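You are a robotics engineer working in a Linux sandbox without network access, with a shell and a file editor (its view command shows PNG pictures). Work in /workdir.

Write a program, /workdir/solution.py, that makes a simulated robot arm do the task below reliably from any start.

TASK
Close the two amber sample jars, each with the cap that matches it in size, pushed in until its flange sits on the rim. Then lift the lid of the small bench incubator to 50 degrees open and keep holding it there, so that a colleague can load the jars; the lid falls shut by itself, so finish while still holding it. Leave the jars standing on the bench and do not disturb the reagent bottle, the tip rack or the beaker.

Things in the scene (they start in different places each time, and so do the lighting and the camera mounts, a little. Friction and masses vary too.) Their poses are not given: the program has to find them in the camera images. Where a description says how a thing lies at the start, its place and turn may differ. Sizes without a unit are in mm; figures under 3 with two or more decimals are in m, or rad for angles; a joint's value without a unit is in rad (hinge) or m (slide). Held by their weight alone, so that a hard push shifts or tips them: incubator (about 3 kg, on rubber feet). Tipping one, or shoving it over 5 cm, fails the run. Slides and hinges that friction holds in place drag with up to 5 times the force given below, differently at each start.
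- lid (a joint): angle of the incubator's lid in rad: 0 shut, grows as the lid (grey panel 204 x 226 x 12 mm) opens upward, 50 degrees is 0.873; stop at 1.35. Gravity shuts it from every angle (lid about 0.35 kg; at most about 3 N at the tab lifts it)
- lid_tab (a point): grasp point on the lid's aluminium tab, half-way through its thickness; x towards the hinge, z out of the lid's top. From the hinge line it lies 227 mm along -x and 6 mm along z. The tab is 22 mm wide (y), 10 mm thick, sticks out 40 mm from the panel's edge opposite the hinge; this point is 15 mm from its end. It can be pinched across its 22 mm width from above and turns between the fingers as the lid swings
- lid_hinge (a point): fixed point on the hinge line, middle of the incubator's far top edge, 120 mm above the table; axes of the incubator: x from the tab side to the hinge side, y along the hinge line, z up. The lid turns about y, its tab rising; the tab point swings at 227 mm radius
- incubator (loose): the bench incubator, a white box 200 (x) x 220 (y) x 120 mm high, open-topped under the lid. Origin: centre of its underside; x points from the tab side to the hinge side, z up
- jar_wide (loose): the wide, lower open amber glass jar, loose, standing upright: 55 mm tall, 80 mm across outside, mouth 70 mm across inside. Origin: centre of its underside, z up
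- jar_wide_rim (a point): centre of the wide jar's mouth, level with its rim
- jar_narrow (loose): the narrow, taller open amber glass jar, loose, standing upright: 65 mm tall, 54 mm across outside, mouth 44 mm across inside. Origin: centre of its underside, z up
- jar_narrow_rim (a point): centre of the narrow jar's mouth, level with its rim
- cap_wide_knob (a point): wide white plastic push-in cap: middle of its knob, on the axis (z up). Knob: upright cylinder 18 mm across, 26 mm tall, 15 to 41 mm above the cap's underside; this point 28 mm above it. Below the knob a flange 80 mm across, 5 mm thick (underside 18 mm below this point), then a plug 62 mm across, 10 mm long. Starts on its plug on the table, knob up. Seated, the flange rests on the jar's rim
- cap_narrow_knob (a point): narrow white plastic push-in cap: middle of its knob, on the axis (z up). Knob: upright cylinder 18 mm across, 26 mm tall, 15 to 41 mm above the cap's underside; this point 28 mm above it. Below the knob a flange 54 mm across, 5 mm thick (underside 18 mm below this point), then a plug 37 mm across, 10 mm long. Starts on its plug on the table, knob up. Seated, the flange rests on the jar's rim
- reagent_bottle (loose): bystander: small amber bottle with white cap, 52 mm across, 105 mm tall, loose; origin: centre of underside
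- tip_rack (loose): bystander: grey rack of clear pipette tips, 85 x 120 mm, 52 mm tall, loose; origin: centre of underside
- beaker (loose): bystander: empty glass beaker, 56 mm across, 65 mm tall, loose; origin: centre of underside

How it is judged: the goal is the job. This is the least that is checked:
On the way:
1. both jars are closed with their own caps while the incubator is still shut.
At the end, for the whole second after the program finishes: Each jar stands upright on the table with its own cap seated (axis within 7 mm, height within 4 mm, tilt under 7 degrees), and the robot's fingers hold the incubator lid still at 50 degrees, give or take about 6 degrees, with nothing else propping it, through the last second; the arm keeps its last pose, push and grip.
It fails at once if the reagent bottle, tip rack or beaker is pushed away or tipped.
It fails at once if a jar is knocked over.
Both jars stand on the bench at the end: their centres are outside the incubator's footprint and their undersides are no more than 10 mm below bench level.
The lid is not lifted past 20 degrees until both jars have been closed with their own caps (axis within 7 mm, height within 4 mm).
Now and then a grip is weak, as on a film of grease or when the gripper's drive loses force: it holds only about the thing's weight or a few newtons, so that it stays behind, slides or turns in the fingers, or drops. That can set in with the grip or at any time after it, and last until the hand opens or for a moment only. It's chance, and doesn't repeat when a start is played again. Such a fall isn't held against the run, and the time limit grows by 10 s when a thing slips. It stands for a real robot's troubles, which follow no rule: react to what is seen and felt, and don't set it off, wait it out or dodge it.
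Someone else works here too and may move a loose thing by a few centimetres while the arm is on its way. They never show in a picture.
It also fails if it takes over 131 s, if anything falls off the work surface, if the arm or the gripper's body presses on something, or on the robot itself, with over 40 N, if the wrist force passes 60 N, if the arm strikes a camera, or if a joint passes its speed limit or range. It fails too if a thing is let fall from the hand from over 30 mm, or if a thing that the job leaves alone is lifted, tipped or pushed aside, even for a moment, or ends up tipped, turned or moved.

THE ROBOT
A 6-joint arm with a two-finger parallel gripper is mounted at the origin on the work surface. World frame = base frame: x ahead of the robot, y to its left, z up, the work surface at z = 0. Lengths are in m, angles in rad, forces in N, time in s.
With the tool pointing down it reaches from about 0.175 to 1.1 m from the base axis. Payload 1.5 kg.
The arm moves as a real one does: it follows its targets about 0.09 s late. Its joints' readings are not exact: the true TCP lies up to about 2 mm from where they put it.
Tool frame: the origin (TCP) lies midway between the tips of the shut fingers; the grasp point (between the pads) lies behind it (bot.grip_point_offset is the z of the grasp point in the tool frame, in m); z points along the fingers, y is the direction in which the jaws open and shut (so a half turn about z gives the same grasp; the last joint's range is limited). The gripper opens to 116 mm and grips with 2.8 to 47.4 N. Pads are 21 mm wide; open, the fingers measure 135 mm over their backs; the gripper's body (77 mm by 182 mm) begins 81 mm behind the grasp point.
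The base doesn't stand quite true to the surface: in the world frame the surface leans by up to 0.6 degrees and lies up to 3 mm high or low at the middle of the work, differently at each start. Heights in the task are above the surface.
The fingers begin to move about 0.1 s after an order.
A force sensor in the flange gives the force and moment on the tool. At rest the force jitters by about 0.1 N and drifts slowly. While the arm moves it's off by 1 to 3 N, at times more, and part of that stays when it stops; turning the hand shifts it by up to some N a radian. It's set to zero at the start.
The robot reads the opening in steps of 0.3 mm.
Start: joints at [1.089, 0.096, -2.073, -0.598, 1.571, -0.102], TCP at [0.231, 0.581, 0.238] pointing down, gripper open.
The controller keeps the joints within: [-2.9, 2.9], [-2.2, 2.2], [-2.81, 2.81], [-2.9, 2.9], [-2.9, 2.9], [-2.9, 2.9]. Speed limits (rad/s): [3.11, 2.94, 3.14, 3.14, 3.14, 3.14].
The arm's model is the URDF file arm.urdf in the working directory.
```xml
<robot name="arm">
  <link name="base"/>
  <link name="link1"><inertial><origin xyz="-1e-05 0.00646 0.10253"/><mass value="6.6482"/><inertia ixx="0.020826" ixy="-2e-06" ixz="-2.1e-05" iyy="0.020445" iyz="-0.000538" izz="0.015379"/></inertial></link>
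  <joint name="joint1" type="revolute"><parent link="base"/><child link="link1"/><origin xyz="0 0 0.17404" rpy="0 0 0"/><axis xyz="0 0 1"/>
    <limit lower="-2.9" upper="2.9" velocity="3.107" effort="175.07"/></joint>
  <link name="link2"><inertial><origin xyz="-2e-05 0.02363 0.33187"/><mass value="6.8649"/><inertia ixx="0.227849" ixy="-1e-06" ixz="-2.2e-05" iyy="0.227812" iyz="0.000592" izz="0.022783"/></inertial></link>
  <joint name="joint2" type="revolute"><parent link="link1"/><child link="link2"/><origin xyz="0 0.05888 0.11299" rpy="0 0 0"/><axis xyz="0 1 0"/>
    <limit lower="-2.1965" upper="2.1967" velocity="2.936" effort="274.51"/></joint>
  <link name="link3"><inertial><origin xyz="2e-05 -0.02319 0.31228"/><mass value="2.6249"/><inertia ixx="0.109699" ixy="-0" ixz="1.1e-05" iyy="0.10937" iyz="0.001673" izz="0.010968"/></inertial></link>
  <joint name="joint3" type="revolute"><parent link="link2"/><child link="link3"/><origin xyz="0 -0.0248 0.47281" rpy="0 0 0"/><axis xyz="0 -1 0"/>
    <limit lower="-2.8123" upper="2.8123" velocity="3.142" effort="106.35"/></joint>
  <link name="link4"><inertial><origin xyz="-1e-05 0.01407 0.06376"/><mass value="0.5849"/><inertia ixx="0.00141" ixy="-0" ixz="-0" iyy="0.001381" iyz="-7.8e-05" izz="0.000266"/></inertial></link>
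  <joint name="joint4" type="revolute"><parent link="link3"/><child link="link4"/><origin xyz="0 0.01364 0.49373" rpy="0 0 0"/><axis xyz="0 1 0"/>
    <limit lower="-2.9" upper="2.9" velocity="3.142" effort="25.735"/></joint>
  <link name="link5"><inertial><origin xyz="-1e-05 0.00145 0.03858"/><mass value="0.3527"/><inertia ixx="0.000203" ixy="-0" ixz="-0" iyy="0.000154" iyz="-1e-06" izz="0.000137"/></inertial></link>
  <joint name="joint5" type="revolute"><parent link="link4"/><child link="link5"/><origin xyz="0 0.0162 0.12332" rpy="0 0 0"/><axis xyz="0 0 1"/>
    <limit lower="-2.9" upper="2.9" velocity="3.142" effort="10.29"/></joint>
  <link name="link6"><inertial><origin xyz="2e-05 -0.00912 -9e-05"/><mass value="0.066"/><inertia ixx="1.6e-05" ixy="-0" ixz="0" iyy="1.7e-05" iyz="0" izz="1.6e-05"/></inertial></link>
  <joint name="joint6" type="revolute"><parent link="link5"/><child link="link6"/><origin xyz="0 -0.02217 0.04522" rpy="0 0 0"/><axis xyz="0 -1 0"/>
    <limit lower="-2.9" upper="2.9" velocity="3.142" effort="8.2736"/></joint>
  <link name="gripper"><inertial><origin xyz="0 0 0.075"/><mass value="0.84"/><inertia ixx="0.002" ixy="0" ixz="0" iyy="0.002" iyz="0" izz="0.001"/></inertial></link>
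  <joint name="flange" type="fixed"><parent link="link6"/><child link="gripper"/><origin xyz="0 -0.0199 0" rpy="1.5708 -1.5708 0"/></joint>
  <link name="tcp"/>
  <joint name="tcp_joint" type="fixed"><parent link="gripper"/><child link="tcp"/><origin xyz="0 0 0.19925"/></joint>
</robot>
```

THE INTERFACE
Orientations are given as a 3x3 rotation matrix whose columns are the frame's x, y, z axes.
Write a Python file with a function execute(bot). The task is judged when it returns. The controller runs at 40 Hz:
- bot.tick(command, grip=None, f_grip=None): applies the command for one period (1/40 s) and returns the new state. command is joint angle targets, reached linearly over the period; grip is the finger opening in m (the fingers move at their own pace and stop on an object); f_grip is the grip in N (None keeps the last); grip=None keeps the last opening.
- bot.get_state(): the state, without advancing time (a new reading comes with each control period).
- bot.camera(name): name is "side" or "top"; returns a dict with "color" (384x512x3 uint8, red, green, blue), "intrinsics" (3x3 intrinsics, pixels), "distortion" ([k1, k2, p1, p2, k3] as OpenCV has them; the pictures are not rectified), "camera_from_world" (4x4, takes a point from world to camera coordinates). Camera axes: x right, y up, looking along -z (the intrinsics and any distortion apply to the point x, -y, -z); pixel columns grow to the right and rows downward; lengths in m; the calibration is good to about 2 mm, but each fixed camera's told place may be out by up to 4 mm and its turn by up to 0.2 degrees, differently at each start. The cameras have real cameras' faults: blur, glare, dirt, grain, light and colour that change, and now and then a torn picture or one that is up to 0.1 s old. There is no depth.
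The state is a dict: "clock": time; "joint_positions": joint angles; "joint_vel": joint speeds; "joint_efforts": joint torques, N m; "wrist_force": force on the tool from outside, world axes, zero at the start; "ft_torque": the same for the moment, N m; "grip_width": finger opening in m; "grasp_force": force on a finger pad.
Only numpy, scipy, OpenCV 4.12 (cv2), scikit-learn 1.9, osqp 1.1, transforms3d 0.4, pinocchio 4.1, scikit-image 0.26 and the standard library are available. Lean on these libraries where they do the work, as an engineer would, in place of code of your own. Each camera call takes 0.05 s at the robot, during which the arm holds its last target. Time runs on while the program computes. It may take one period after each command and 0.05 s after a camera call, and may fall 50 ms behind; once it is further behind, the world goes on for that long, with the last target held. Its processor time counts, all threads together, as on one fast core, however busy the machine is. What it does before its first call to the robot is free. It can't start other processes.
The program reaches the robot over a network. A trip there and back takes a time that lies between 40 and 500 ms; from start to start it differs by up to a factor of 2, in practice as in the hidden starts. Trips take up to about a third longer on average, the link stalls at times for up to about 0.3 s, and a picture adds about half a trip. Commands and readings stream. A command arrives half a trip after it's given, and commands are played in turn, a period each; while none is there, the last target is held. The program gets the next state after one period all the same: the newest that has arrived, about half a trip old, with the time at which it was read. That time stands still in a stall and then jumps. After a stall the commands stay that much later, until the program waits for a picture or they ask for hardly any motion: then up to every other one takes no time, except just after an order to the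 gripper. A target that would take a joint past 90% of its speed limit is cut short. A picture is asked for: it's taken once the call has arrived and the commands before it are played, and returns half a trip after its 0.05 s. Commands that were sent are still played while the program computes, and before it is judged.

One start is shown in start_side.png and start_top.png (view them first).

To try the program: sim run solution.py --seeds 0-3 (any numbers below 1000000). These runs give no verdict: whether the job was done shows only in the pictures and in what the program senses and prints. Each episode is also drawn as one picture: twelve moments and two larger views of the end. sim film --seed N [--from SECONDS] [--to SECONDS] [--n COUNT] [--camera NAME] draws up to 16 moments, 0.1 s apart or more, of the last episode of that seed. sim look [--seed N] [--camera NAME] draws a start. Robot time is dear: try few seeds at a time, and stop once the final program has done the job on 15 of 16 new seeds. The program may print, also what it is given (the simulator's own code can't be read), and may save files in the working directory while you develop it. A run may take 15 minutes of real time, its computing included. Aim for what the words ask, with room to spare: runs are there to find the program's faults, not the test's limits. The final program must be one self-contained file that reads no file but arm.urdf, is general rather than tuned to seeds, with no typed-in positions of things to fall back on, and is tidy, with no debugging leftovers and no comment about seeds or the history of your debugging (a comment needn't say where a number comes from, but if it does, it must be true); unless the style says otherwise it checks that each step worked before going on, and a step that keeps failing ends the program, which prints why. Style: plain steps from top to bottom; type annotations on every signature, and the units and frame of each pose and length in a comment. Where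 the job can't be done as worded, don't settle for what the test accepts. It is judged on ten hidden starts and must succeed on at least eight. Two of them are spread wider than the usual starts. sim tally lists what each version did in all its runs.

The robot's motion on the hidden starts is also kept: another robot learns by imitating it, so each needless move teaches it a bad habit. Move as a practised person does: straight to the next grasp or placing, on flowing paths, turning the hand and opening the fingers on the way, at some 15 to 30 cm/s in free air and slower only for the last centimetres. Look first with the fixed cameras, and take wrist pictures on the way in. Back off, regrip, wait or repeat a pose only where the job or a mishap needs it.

View /workdir/start_side.png

View /workdir/start_top.png

```bash
cd /workdir; ls -la; cat arm.urdf | head -5; sim --help; sim run --help; sim look --help; sim film --help; nproc; python -V
```

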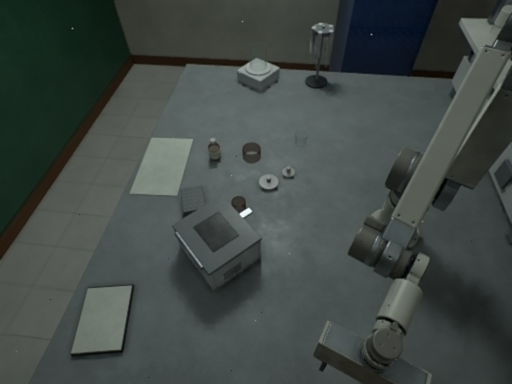

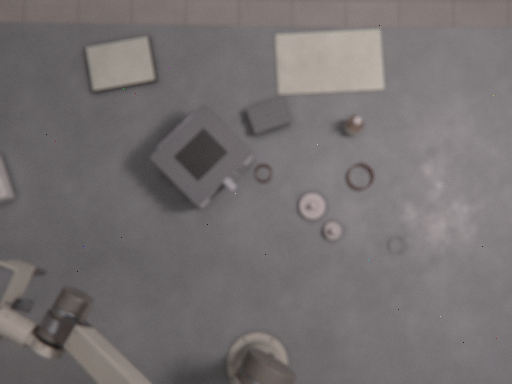

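```text
total 444
drwxr-xr-x  3 agent agent   4096 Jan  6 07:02 .
drwxr-xr-x 23 root  root    4096 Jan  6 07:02 ..
-rw-r--r--  1 agent agent   3054 Jan  1  1970 arm.urdf
drwxr-xr-x  2 agent agent   4096 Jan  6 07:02 pics
-rw-r--r--  1 agent agent 196310 Jan  1  1970 start_side.png
-rw-r--r--  1 agent agent 239644 Jan  1  1970 start_top.png
<robot name="arm">
  <link name="base"/>
  <link name="link1"><inertial><origin xyz="-1e-05 0.00646 0.10253"/><mass value="6.6482"/><inertia ixx="0.020826" ixy="-2e-06" ixz="-2.1e-05" iyy="0.020445" iyz="-0.000538" izz="0.015379"/></inertial></link>
  <joint name="joint1" type="revolute"><parent link="base"/><child link="link1"/><origin xyz="0 0 0.17404" rpy="0 0 0"/><axis xyz="0 0 1"/>
    <limit lower="-2.9" upper="2.9" velocity="3.107" effort="175.07"/></joint>
usage: sim [-h] {run,look,film,tally} ...

positional arguments:
  {run,look,film,tally}

options:
  -h, --help            show this help message and exit
usage: sim run [-h] [--seeds SEEDS] [--film] program

positional arguments:
  program

options:
  -h, --help     show this help message and exit
  --seeds SEEDS
  --film
usage: sim look [-h] [--seed SEED] [--camera CAMERA]

options:
  -h, --help       show this help message and exit
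  --seed SEED
  --camera CAMERA
usage: sim film [-h] [--seed SEED] [--from START] [--to STOP] [--n N]
                [--camera CAMERA]

options:
  -h, --help       show this help message and exit
  --seed SEED
  --from START
  --to STOP
  --n N
  --camera CAMERA
4
Python 3.13.15
```

```bash
cd /workdir; mkdir -p dev data; cat > dev/collect.py <<'E'
import numpy as np, pickle, time, os, glob
def execute(bot):
    s=bot.get_state(); print(s, bot.grip_point_offset, [a for a in dir(bot) if not a.startswith('_')])
    out={'side':[],'top':[]}
    for i in range(4):
        for n in out:
            out[n].append(bot.camera(n)); print(n,bot.get_state()['clock'])
    for n in out:
        print({k:v for k,v in out[n][0].items() if k!='color'})
    k=len(glob.glob('/workdir/data/c*.pkl'))
    import hashlib
    h=hashlib.md5(np.asarray(out['top'][0]['camera_from_world']).tobytes()).hexdigest()[:6]
    print('saved',h)
    pickle.dump(out,open(f'/workdir/data/c_{h}.pkl','wb'))
E
time sim run dev/collect.py --seeds 0-1; ls pics data; sim look --seed 2; sim tally
```

```text
seed 0: ran (4.16 s)
  peaks (forces smoothed over 0.04 s; joint_speed as a share of its limit): {'wrist_N': 0.02, 'joint_speed': 0.0}
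  printed:
    {'clock': 0.0, 'joint_positions': array([ 1.08948145,  0.09600758, -2.07379225, -0.59746881,  1.57080038,
           -0.10254988]), 'joint_vel': array([ 0.00076671, -0.00070998, -0.00145008, -0.00154765, -0.0010415 ,
            0.00023649]), 'joint_efforts': array([-1.96931746e-02, -2.06444498e+01,  2.07387415e+01, -2.37264825e+00,
           -2.82285194e-03,  4.02810092e-03]), 'wrist_force': array([0., 0., 0.]), 'ft_torque': array([-7.11302558e-05, -1.00082542e-03,  6.05409707e-04]), 'grasp_force': 0.0, 'grip_width': 0.116116} -0.0115 ['IKError', 'camera', 'get_state', 'grip_point_offset', 'tick']
    side 0.25
    top 0.6167
    side 0.975
    top 1.3333
    side 1.6917
    top 2.05
    side 2.4083
    top 2.7583
    {'intrinsics': array([[338.624,   0.   , 255.5  ],
           [  0.   , 338.624, 191.5  ],
           [  0.   ,   0.   ,   1.   ]]), 'distortion': array([-0.05,  0.06,  0.  ,  0.  ,  0.  ]), 'camera_from_world': array([[-0.97959985, -0.20060734,  0.01186708,  0.51707301],
           [ 0.16148495, -0.75066048,  0.64064924, -0.17534312],
           [-0.11961079,  0.62949626,  0.76774196, -1.19755125],
           [ 0.        ,  0.        ,  0.        ,  1.        ]])}
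    {'intrinsics': array([[481.12,   0.  , 261.82],
           [  0.  , 481.12, 194.22],
           [  0.  ,   0.  ,   1.  ]]), 'distortion': array([0.0317, 0.    , 0.    , 0.    , 0.    ]), 'camera_from_world': array([[-0.005919  , -0.99997419, -0.00407362, -0.02970289],
           [ 0.99403465, -0.0063274 ,  0.10888107, -0.54216103],
           [-0.10890404, -0.00340486,  0.99404644, -1.43006088],
           [ 0.        ,  0.        ,  0.        ,  1.        ]])}
    saved 469bf5
seed 1: ran (4.52 s)
  peaks (forces smoothed over 0.04 s; joint_speed as a share of its limit): {'wrist_N': 0.02, 'joint_speed': 0.0}
  printed:
    {'clock': 0.0, 'joint_positions': array([ 1.0895087 ,  0.09602207, -2.07382741, -0.59749112,  1.57080921,
           -0.10248859]), 'joint_vel': array([-0.00037916,  0.00034971, -0.00090581,  0.00079814,  0.00158651,
            0.00100458]), 'joint_efforts': array([-1.76448833e-01, -2.83572219e+01,  2.08533568e+01, -2.37913644e+00,
            4.49960146e-03,  9.25800445e-03]), 'wrist_force': array([0., 0., 0.]), 'ft_torque': array([0.01160014, 0.00773298, 0.00437106]), 'grasp_force': 0.0, 'grip_width': 0.116116} -0.0115 ['IKError', 'camera', 'get_state', 'grip_point_offset', 'tick']
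    side 0.2917
    top 0.7
    side 1.1
    top 1.4917
    side 1.8917
    top 2.3
    side 2.7
    top 3.1
    {'intrinsics': array([[338.624,   0.   , 255.5  ],
           [  0.   , 338.624, 191.5  ],
           [  0.   ,   0.   ,   1.   ]]), 'distortion': array([-0.05,  0.06,  0.  ,  0.  ,  0.  ]), 'camera_from_world': array([[-0.9862768 , -0.16499557, -0.00587721,  0.52329486],
           [ 0.12319661, -0.75918492,  0.63910942, -0.14277681],
           [-0.10991211,  0.62961474,  0.76909337, -1.22108345],
           [ 0.        ,  0.        ,  0.        ,  1.        ]])}
    {'intrinsics': array([[481.12,   0.  , 261.82],
           [  0.  , 481.12, 194.22],
           [  0.  ,   0.  ,   1.  ]]), 'distortion': array([0.0317, 0.    , 0.    , 0.    , 0.    ]), 'camera_from_world': array([[-2.01550184e-02, -9.99795221e-01, -1.81444240e-03,
            -8.73033405e-03],
           [ 9.93926316e-01, -2.02330177e-02,  1.08171636e-01,
            -5.40667356e-01],
           [-1.08186196e-01,  3.76779253e-04,  9.94130577e-01,
            -1.45166548e+00],
           [ 0.00000000e+00,  0.00000000e+00,  0.00000000e+00,
             1.00000000e+00]])}
    saved 557344
2 run
data:
c_469bf5.pkl
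c_557344.pkl

pics:
picture: /workdir/pics/look_1.png
version 1, dev/collect.py: 2 runs, on seeds 0-1; peak wrist force 0 N, highest fall 0 mm, largest shift of a thing to be left alone 0 mm
The program as it stands hasn't run.

real	0m16.235s
user	0m0.037s
sys	0m0.015s
```

```bash
cd /workdir; python -c "
import cv2,pickle,glob,numpy as np
print(cv2.imread('pics/look_1.png').shape)
for f in glob.glob('data/c_*.pkl'):
    d=pickle.load(open(f,'rb'))
    rows=[]
    for n,(x,y,w,h) in dict(top=(120,70,320,200),side=(100,110,320,200)).items():
        m=np.mean([c['color'] for c in d[n]],0).astype(np.uint8)
        rows.append(cv2.resize(m[y:y+h,x:x+w,::-1],None,fx=4,fy=4,interpolation=cv2.INTER_CUBIC))
        print([c['color'].mean((0,1)) for c in d[n]])
    cv2.imwrite(f[:-4]+'.png',np.vstack(rows))
"
```

View /workdir/pics/look_1.png

View /workdir/data/c_469bf5.png

View /workdir/data/c_557344.png

```text
(384, 512, 3)
[array([126.24664307, 126.09089152, 133.76038106]), array([115.22665405, 115.07564799, 122.1989034 ]), array([135.09381612, 134.93788656, 142.97891235]), array([126.25454712, 126.09731038, 133.76281738])]
[array([108.05935669, 118.26017761, 118.81645203]), array([107.48584493, 117.66817729, 118.22040304]), array([108.67827861, 118.9329071 , 119.48459371]), array([107.49653625, 117.6792806 , 118.23406982])]
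[array([152.11284892, 153.21613057, 158.56979879]), array([124.86433919, 125.64112854, 130.10342407]), array([124.86591593, 125.64525859, 130.10496521]), array([124.69206746, 125.46719869, 129.92486572])]
[array([109.82229106, 118.17327881, 117.31415812]), array([109.82159932, 118.17077637, 117.31447856]), array([109.82040405, 118.1706899 , 117.31352234]), array([109.8221639 , 118.17210388, 117.31705729])]
```

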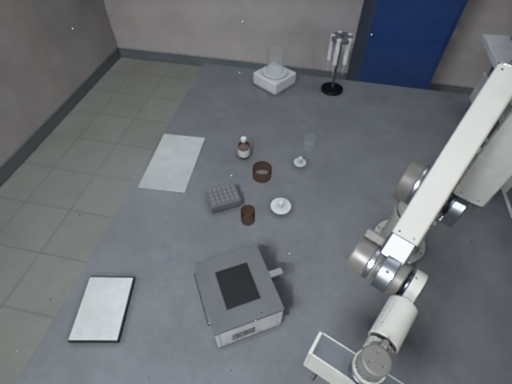

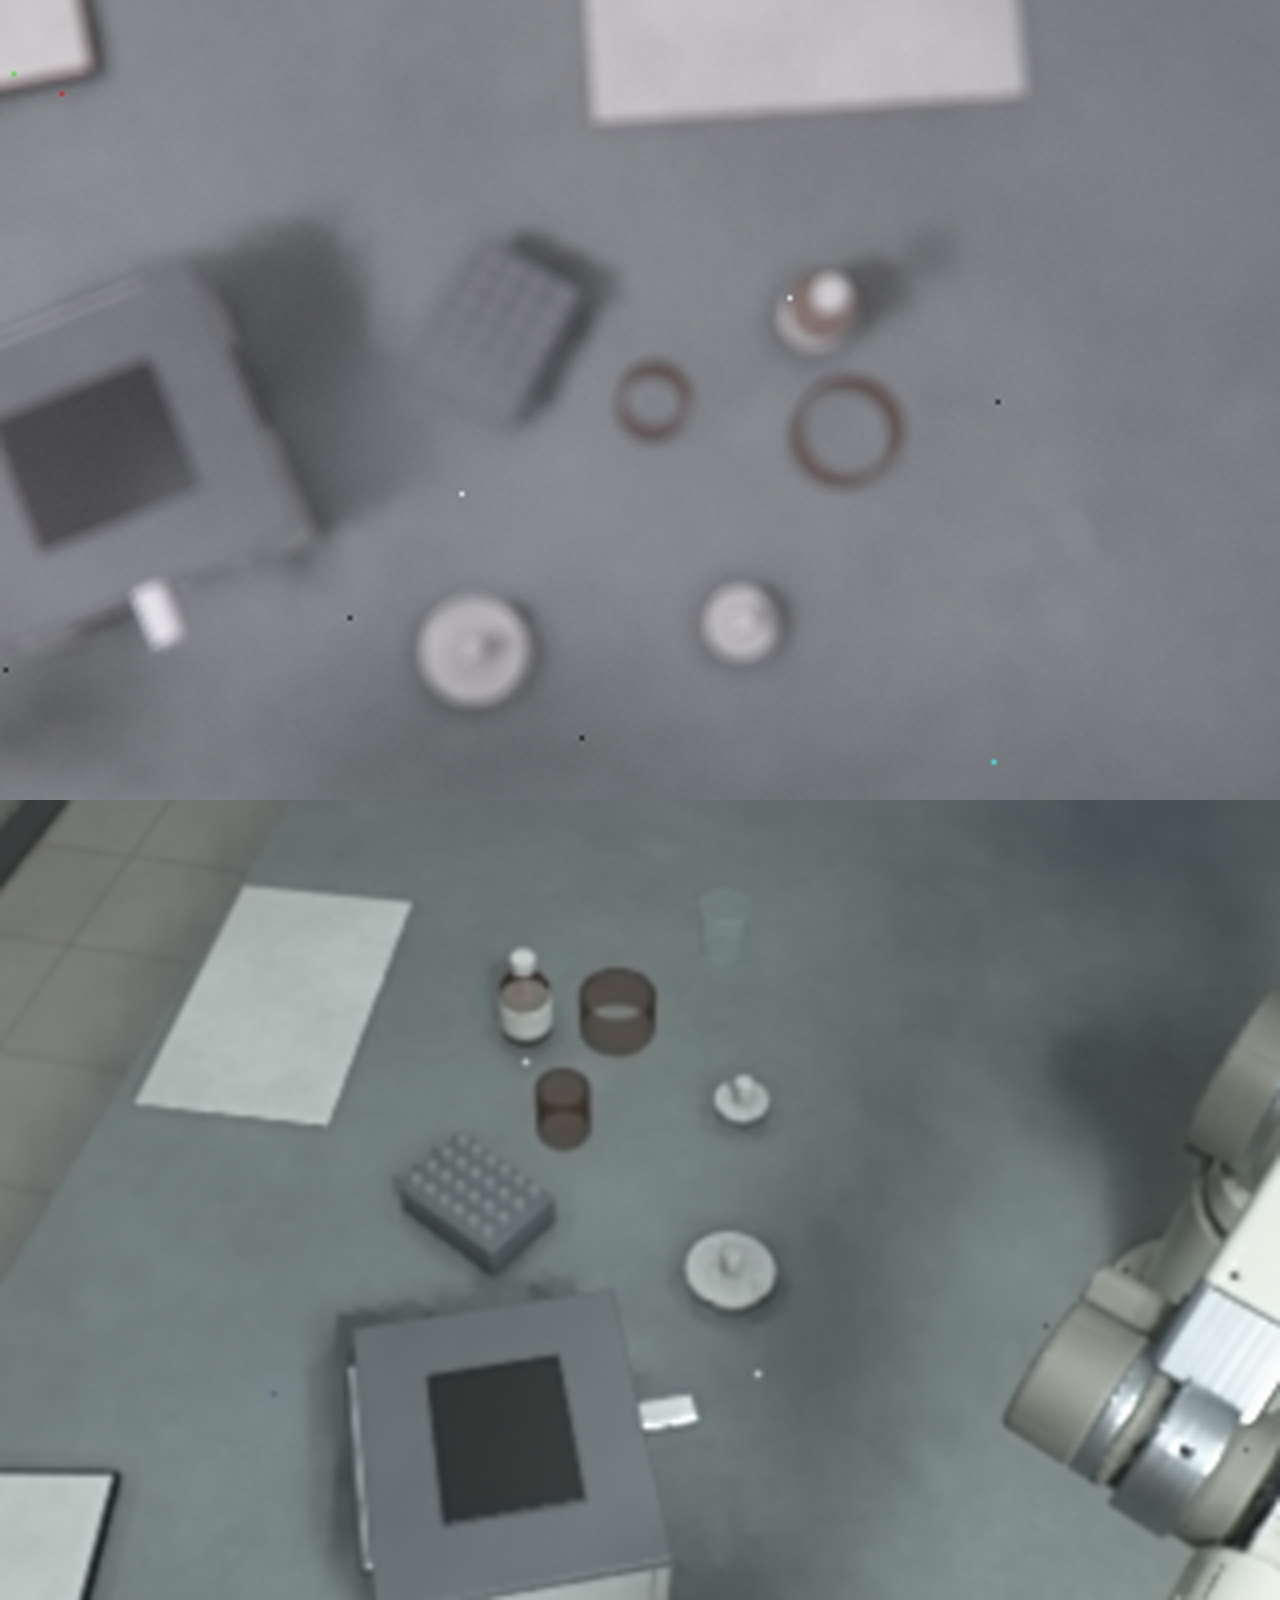

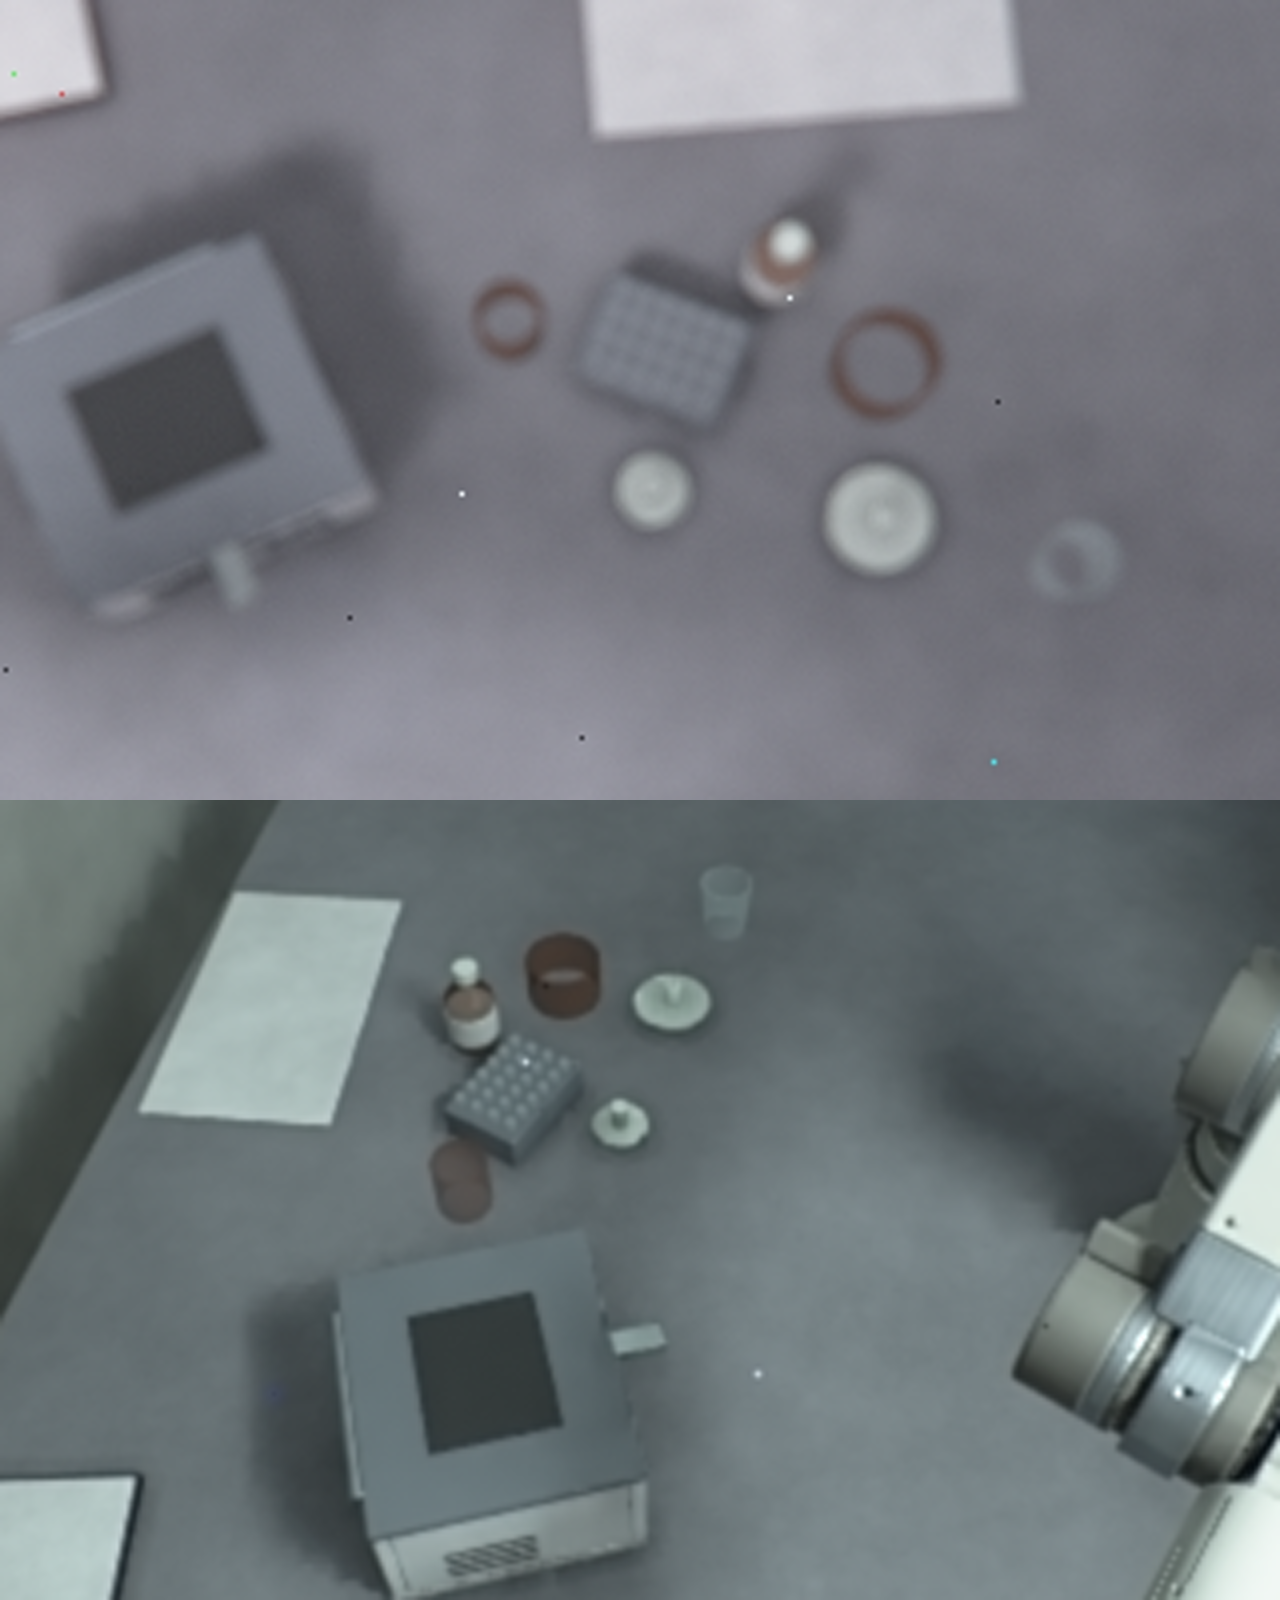

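```bash
cd /workdir; mkdir -p looks; time for s in $(seq 3 22); do for c in top side; do p=$(sim look --seed $s --camera $c | awk '{print $2}'); cp $p looks/${c}_$s.png; done; done
python -c "
import cv2,numpy as np
for c,(x,y,w,h) in dict(top=(90,60,360,240),side=(90,110,300,260)).items():
    ims=[cv2.imread(f'looks/{c}_{s}.png')[y:y+h,x:x+w] for s in range(3,23)]
    cv2.imwrite(f'looks/all_{c}.png',np.vstack([np.hstack(ims[i:i+5]) for i in range(0,20,5)]))
"
```

View /workdir/looks/all_top.png

View /workdir/looks/all_side.png

```text

real	2m27.209s
user	0m1.724s
sys	0m1.086s
```

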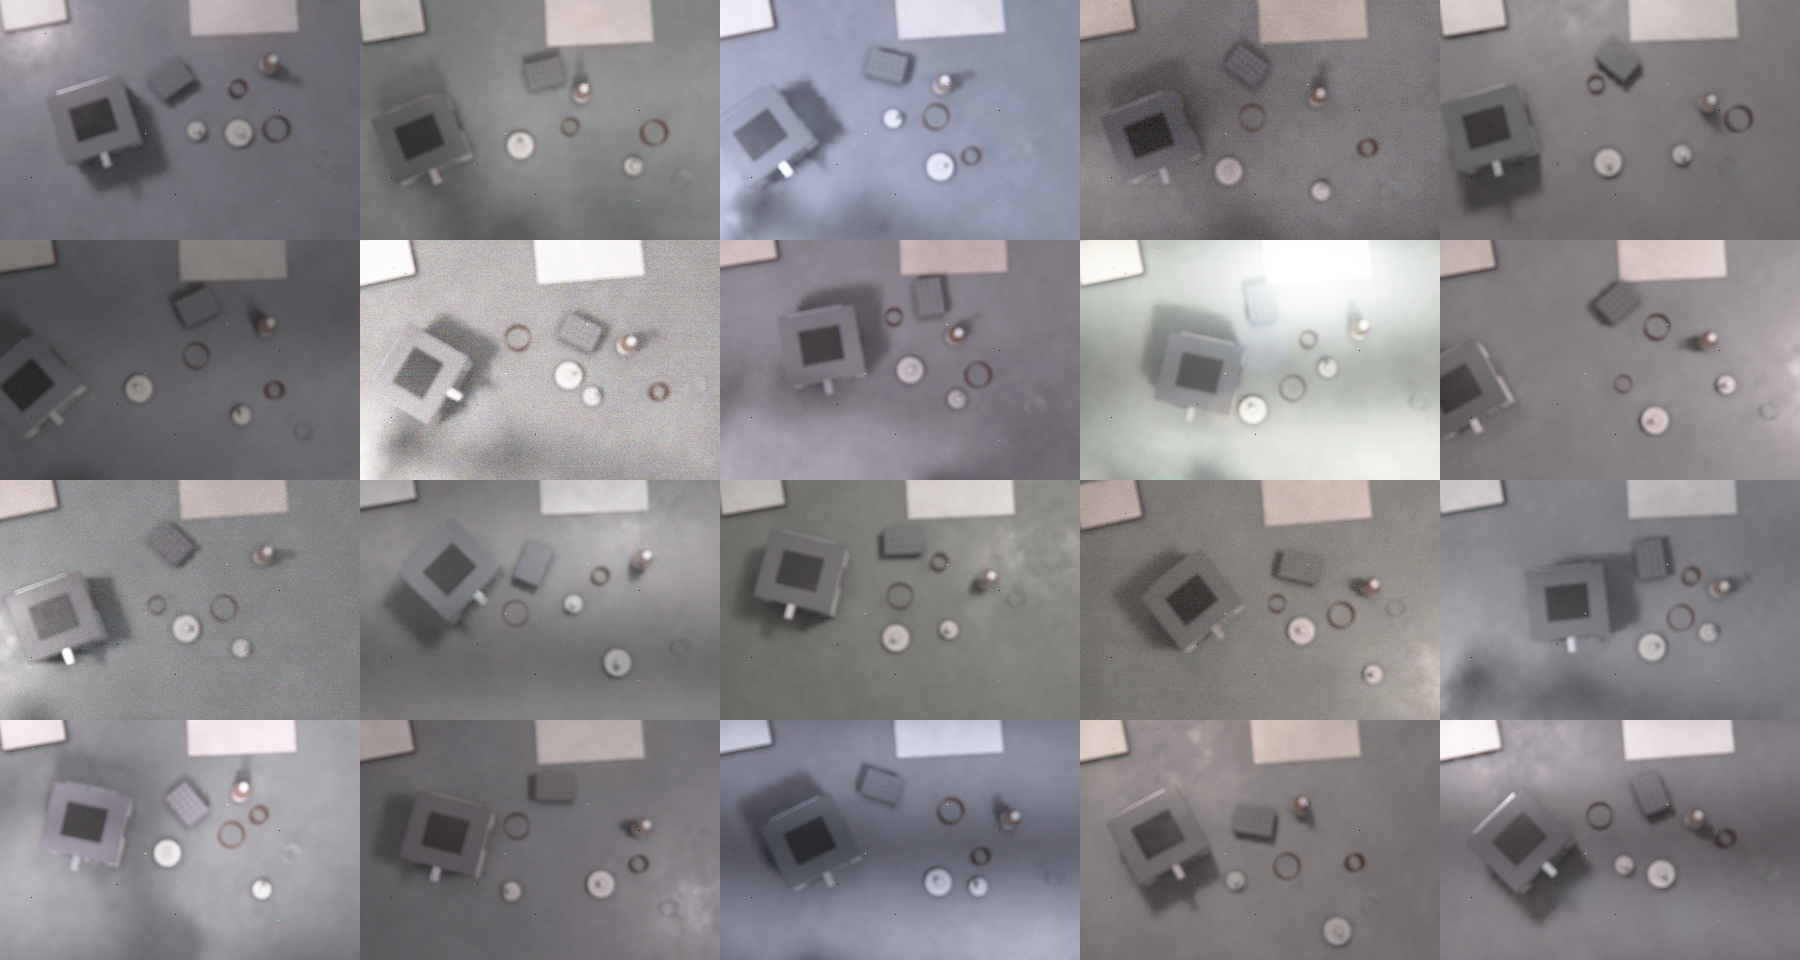

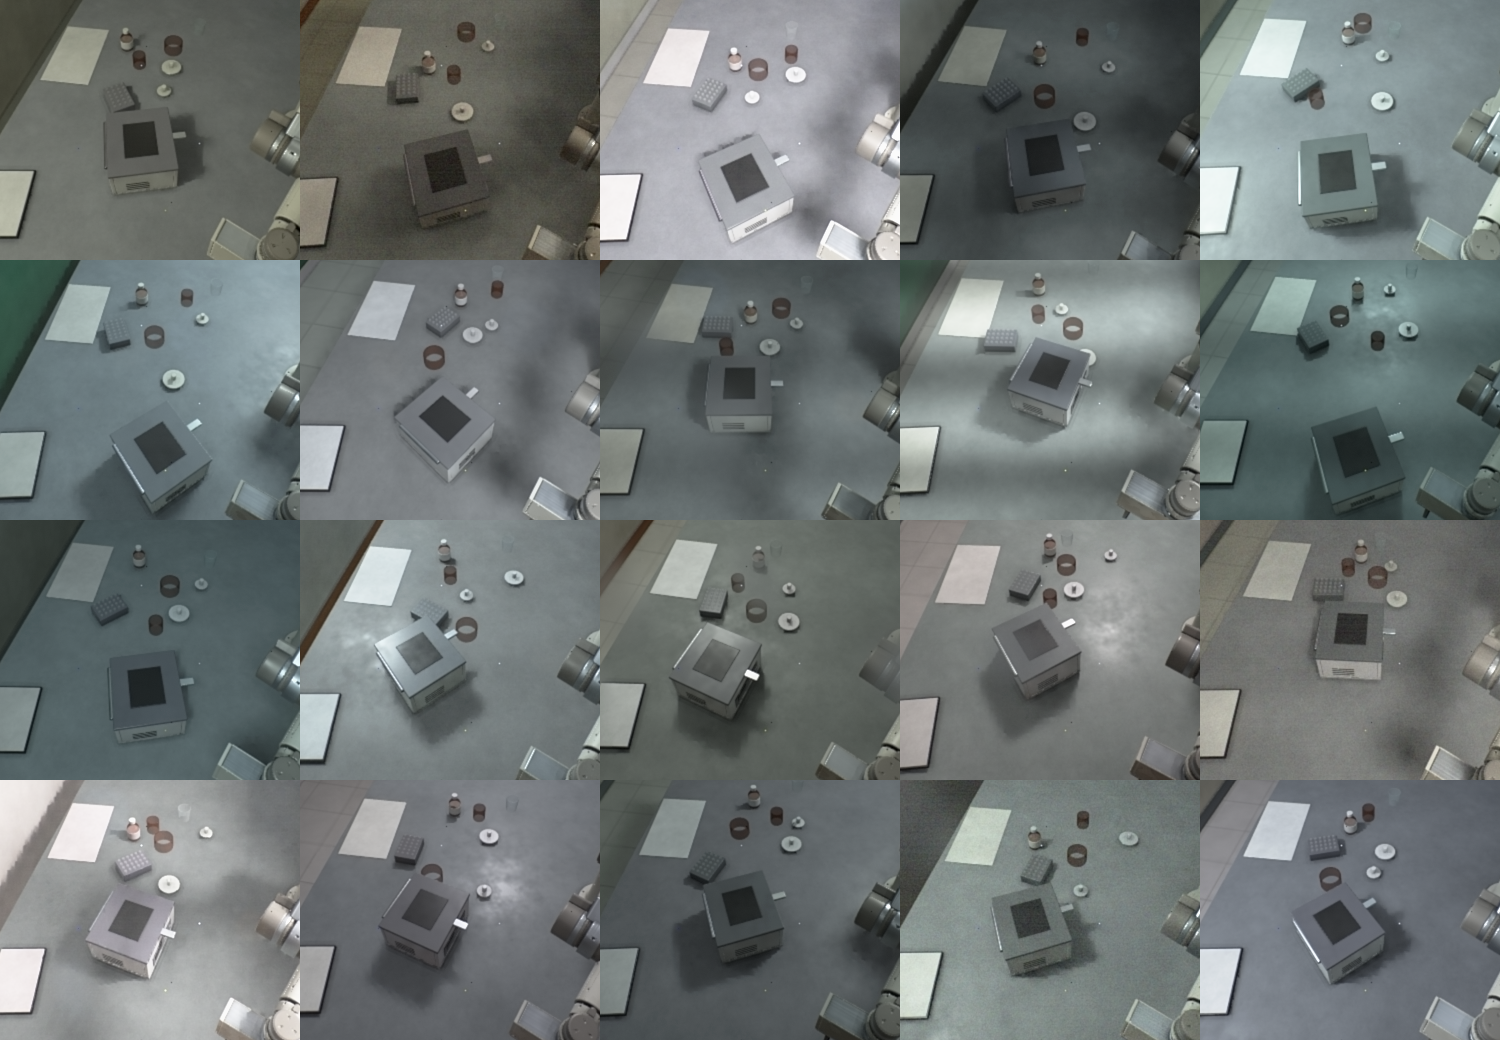

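```bash
cd /workdir; cat > dev/collect.py <<'E'
import numpy as np, pickle, hashlib
def execute(bot):
    out={'side':[],'top':[]}
    for i in range(2):
        for n in out:
            out[n].append(bot.camera(n))
    h=hashlib.md5(np.asarray(out['top'][0]['camera_from_world']).tobytes()).hexdigest()[:6]
    print('saved',h,bot.get_state()['clock'])
    pickle.dump(out,open(f'/workdir/data/c_{h}.pkl','wb'))
E
sim run dev/collect.py --seeds 2-22 > dev/collect.log; grep -E "^seed|saved" dev/collect.log | paste - - | awk '{gsub(":","",$2); print "mv data/c_"$7".pkl data/s"$2".pkl #",$8}' | tee /dev/stderr | sh; mv data/c_469bf5.pkl data/s0.pkl; mv data/c_557344.pkl data/s1.pkl; ls data pics | head -80
```

```text
data:
c_105a4b.pkl
c_280d6e.pkl
c_303afb.pkl
c_365c4c.pkl
c_469bf5.png
c_557344.png
c_59e2a5.pkl
c_5b64fb.pkl
c_5d3812.pkl
c_cbae46.pkl
c_f3074b.pkl
s0.pkl
s1.pkl
s12.pkl
s16.pkl
s19.pkl
s2.pkl
s20.pkl
s21.pkl
s22.pkl
s3.pkl
s4.pkl
s5.pkl
s7.pkl
s9.pkl

pics:
look_1.png
look_10.png
look_11.png
look_12.png
look_13.png
look_14.png
look_15.png
look_16.png
look_17.png
look_18.png
look_19.png
look_2.png
look_20.png
look_21.png
look_22.png
look_23.png
look_24.png
look_25.png
look_26.png
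look_27.png
look_28.png
look_29.png
look_3.png
look_30.png
look_31.png
look_32.png
look_33.png
look_34.png
look_35.png
look_36.png
look_37.png
look_38.png
look_39.png
look_4.png
look_40.png
look_41.png
look_5.png
look_6.png
look_7.png
look_8.png
look_9.png
mv: cannot stat 'data/c_s.pkl': No such file or directory
mv: cannot stat 'data/c_s.pkl': No such file or directory
mv: cannot stat 'data/c_s.pkl': No such file or directory
mv: cannot stat 'data/c_s.pkl': No such file or directory
mv: cannot stat 'data/c_s.pkl': No such file or directory
mv: cannot stat 'data/c_s.pkl': No such file or directory
mv: cannot stat 'data/c_s.pkl': No such file or directory
mv: cannot stat 'data/c_s.pkl': No such file or directory
mv: cannot stat 'data/c_s.pkl': No such file or directory
# of
mv data/c_bcc44f.pkl data/s16.pkl # 1.725
mv data/c_s.pkl data/s17.pkl # of
mv data/c_s.pkl data/s18.pkl # of
mv data/c_d898eb.pkl data/s19.pkl # 1.4917
mv data/c_894ee7.pkl data/s20.pkl # 1.5583
mv data/c_b2bcab.pkl data/s21.pkl # 1.3583
mv data/c_7524d5.pkl data/s22.pkl # 1.9167
```

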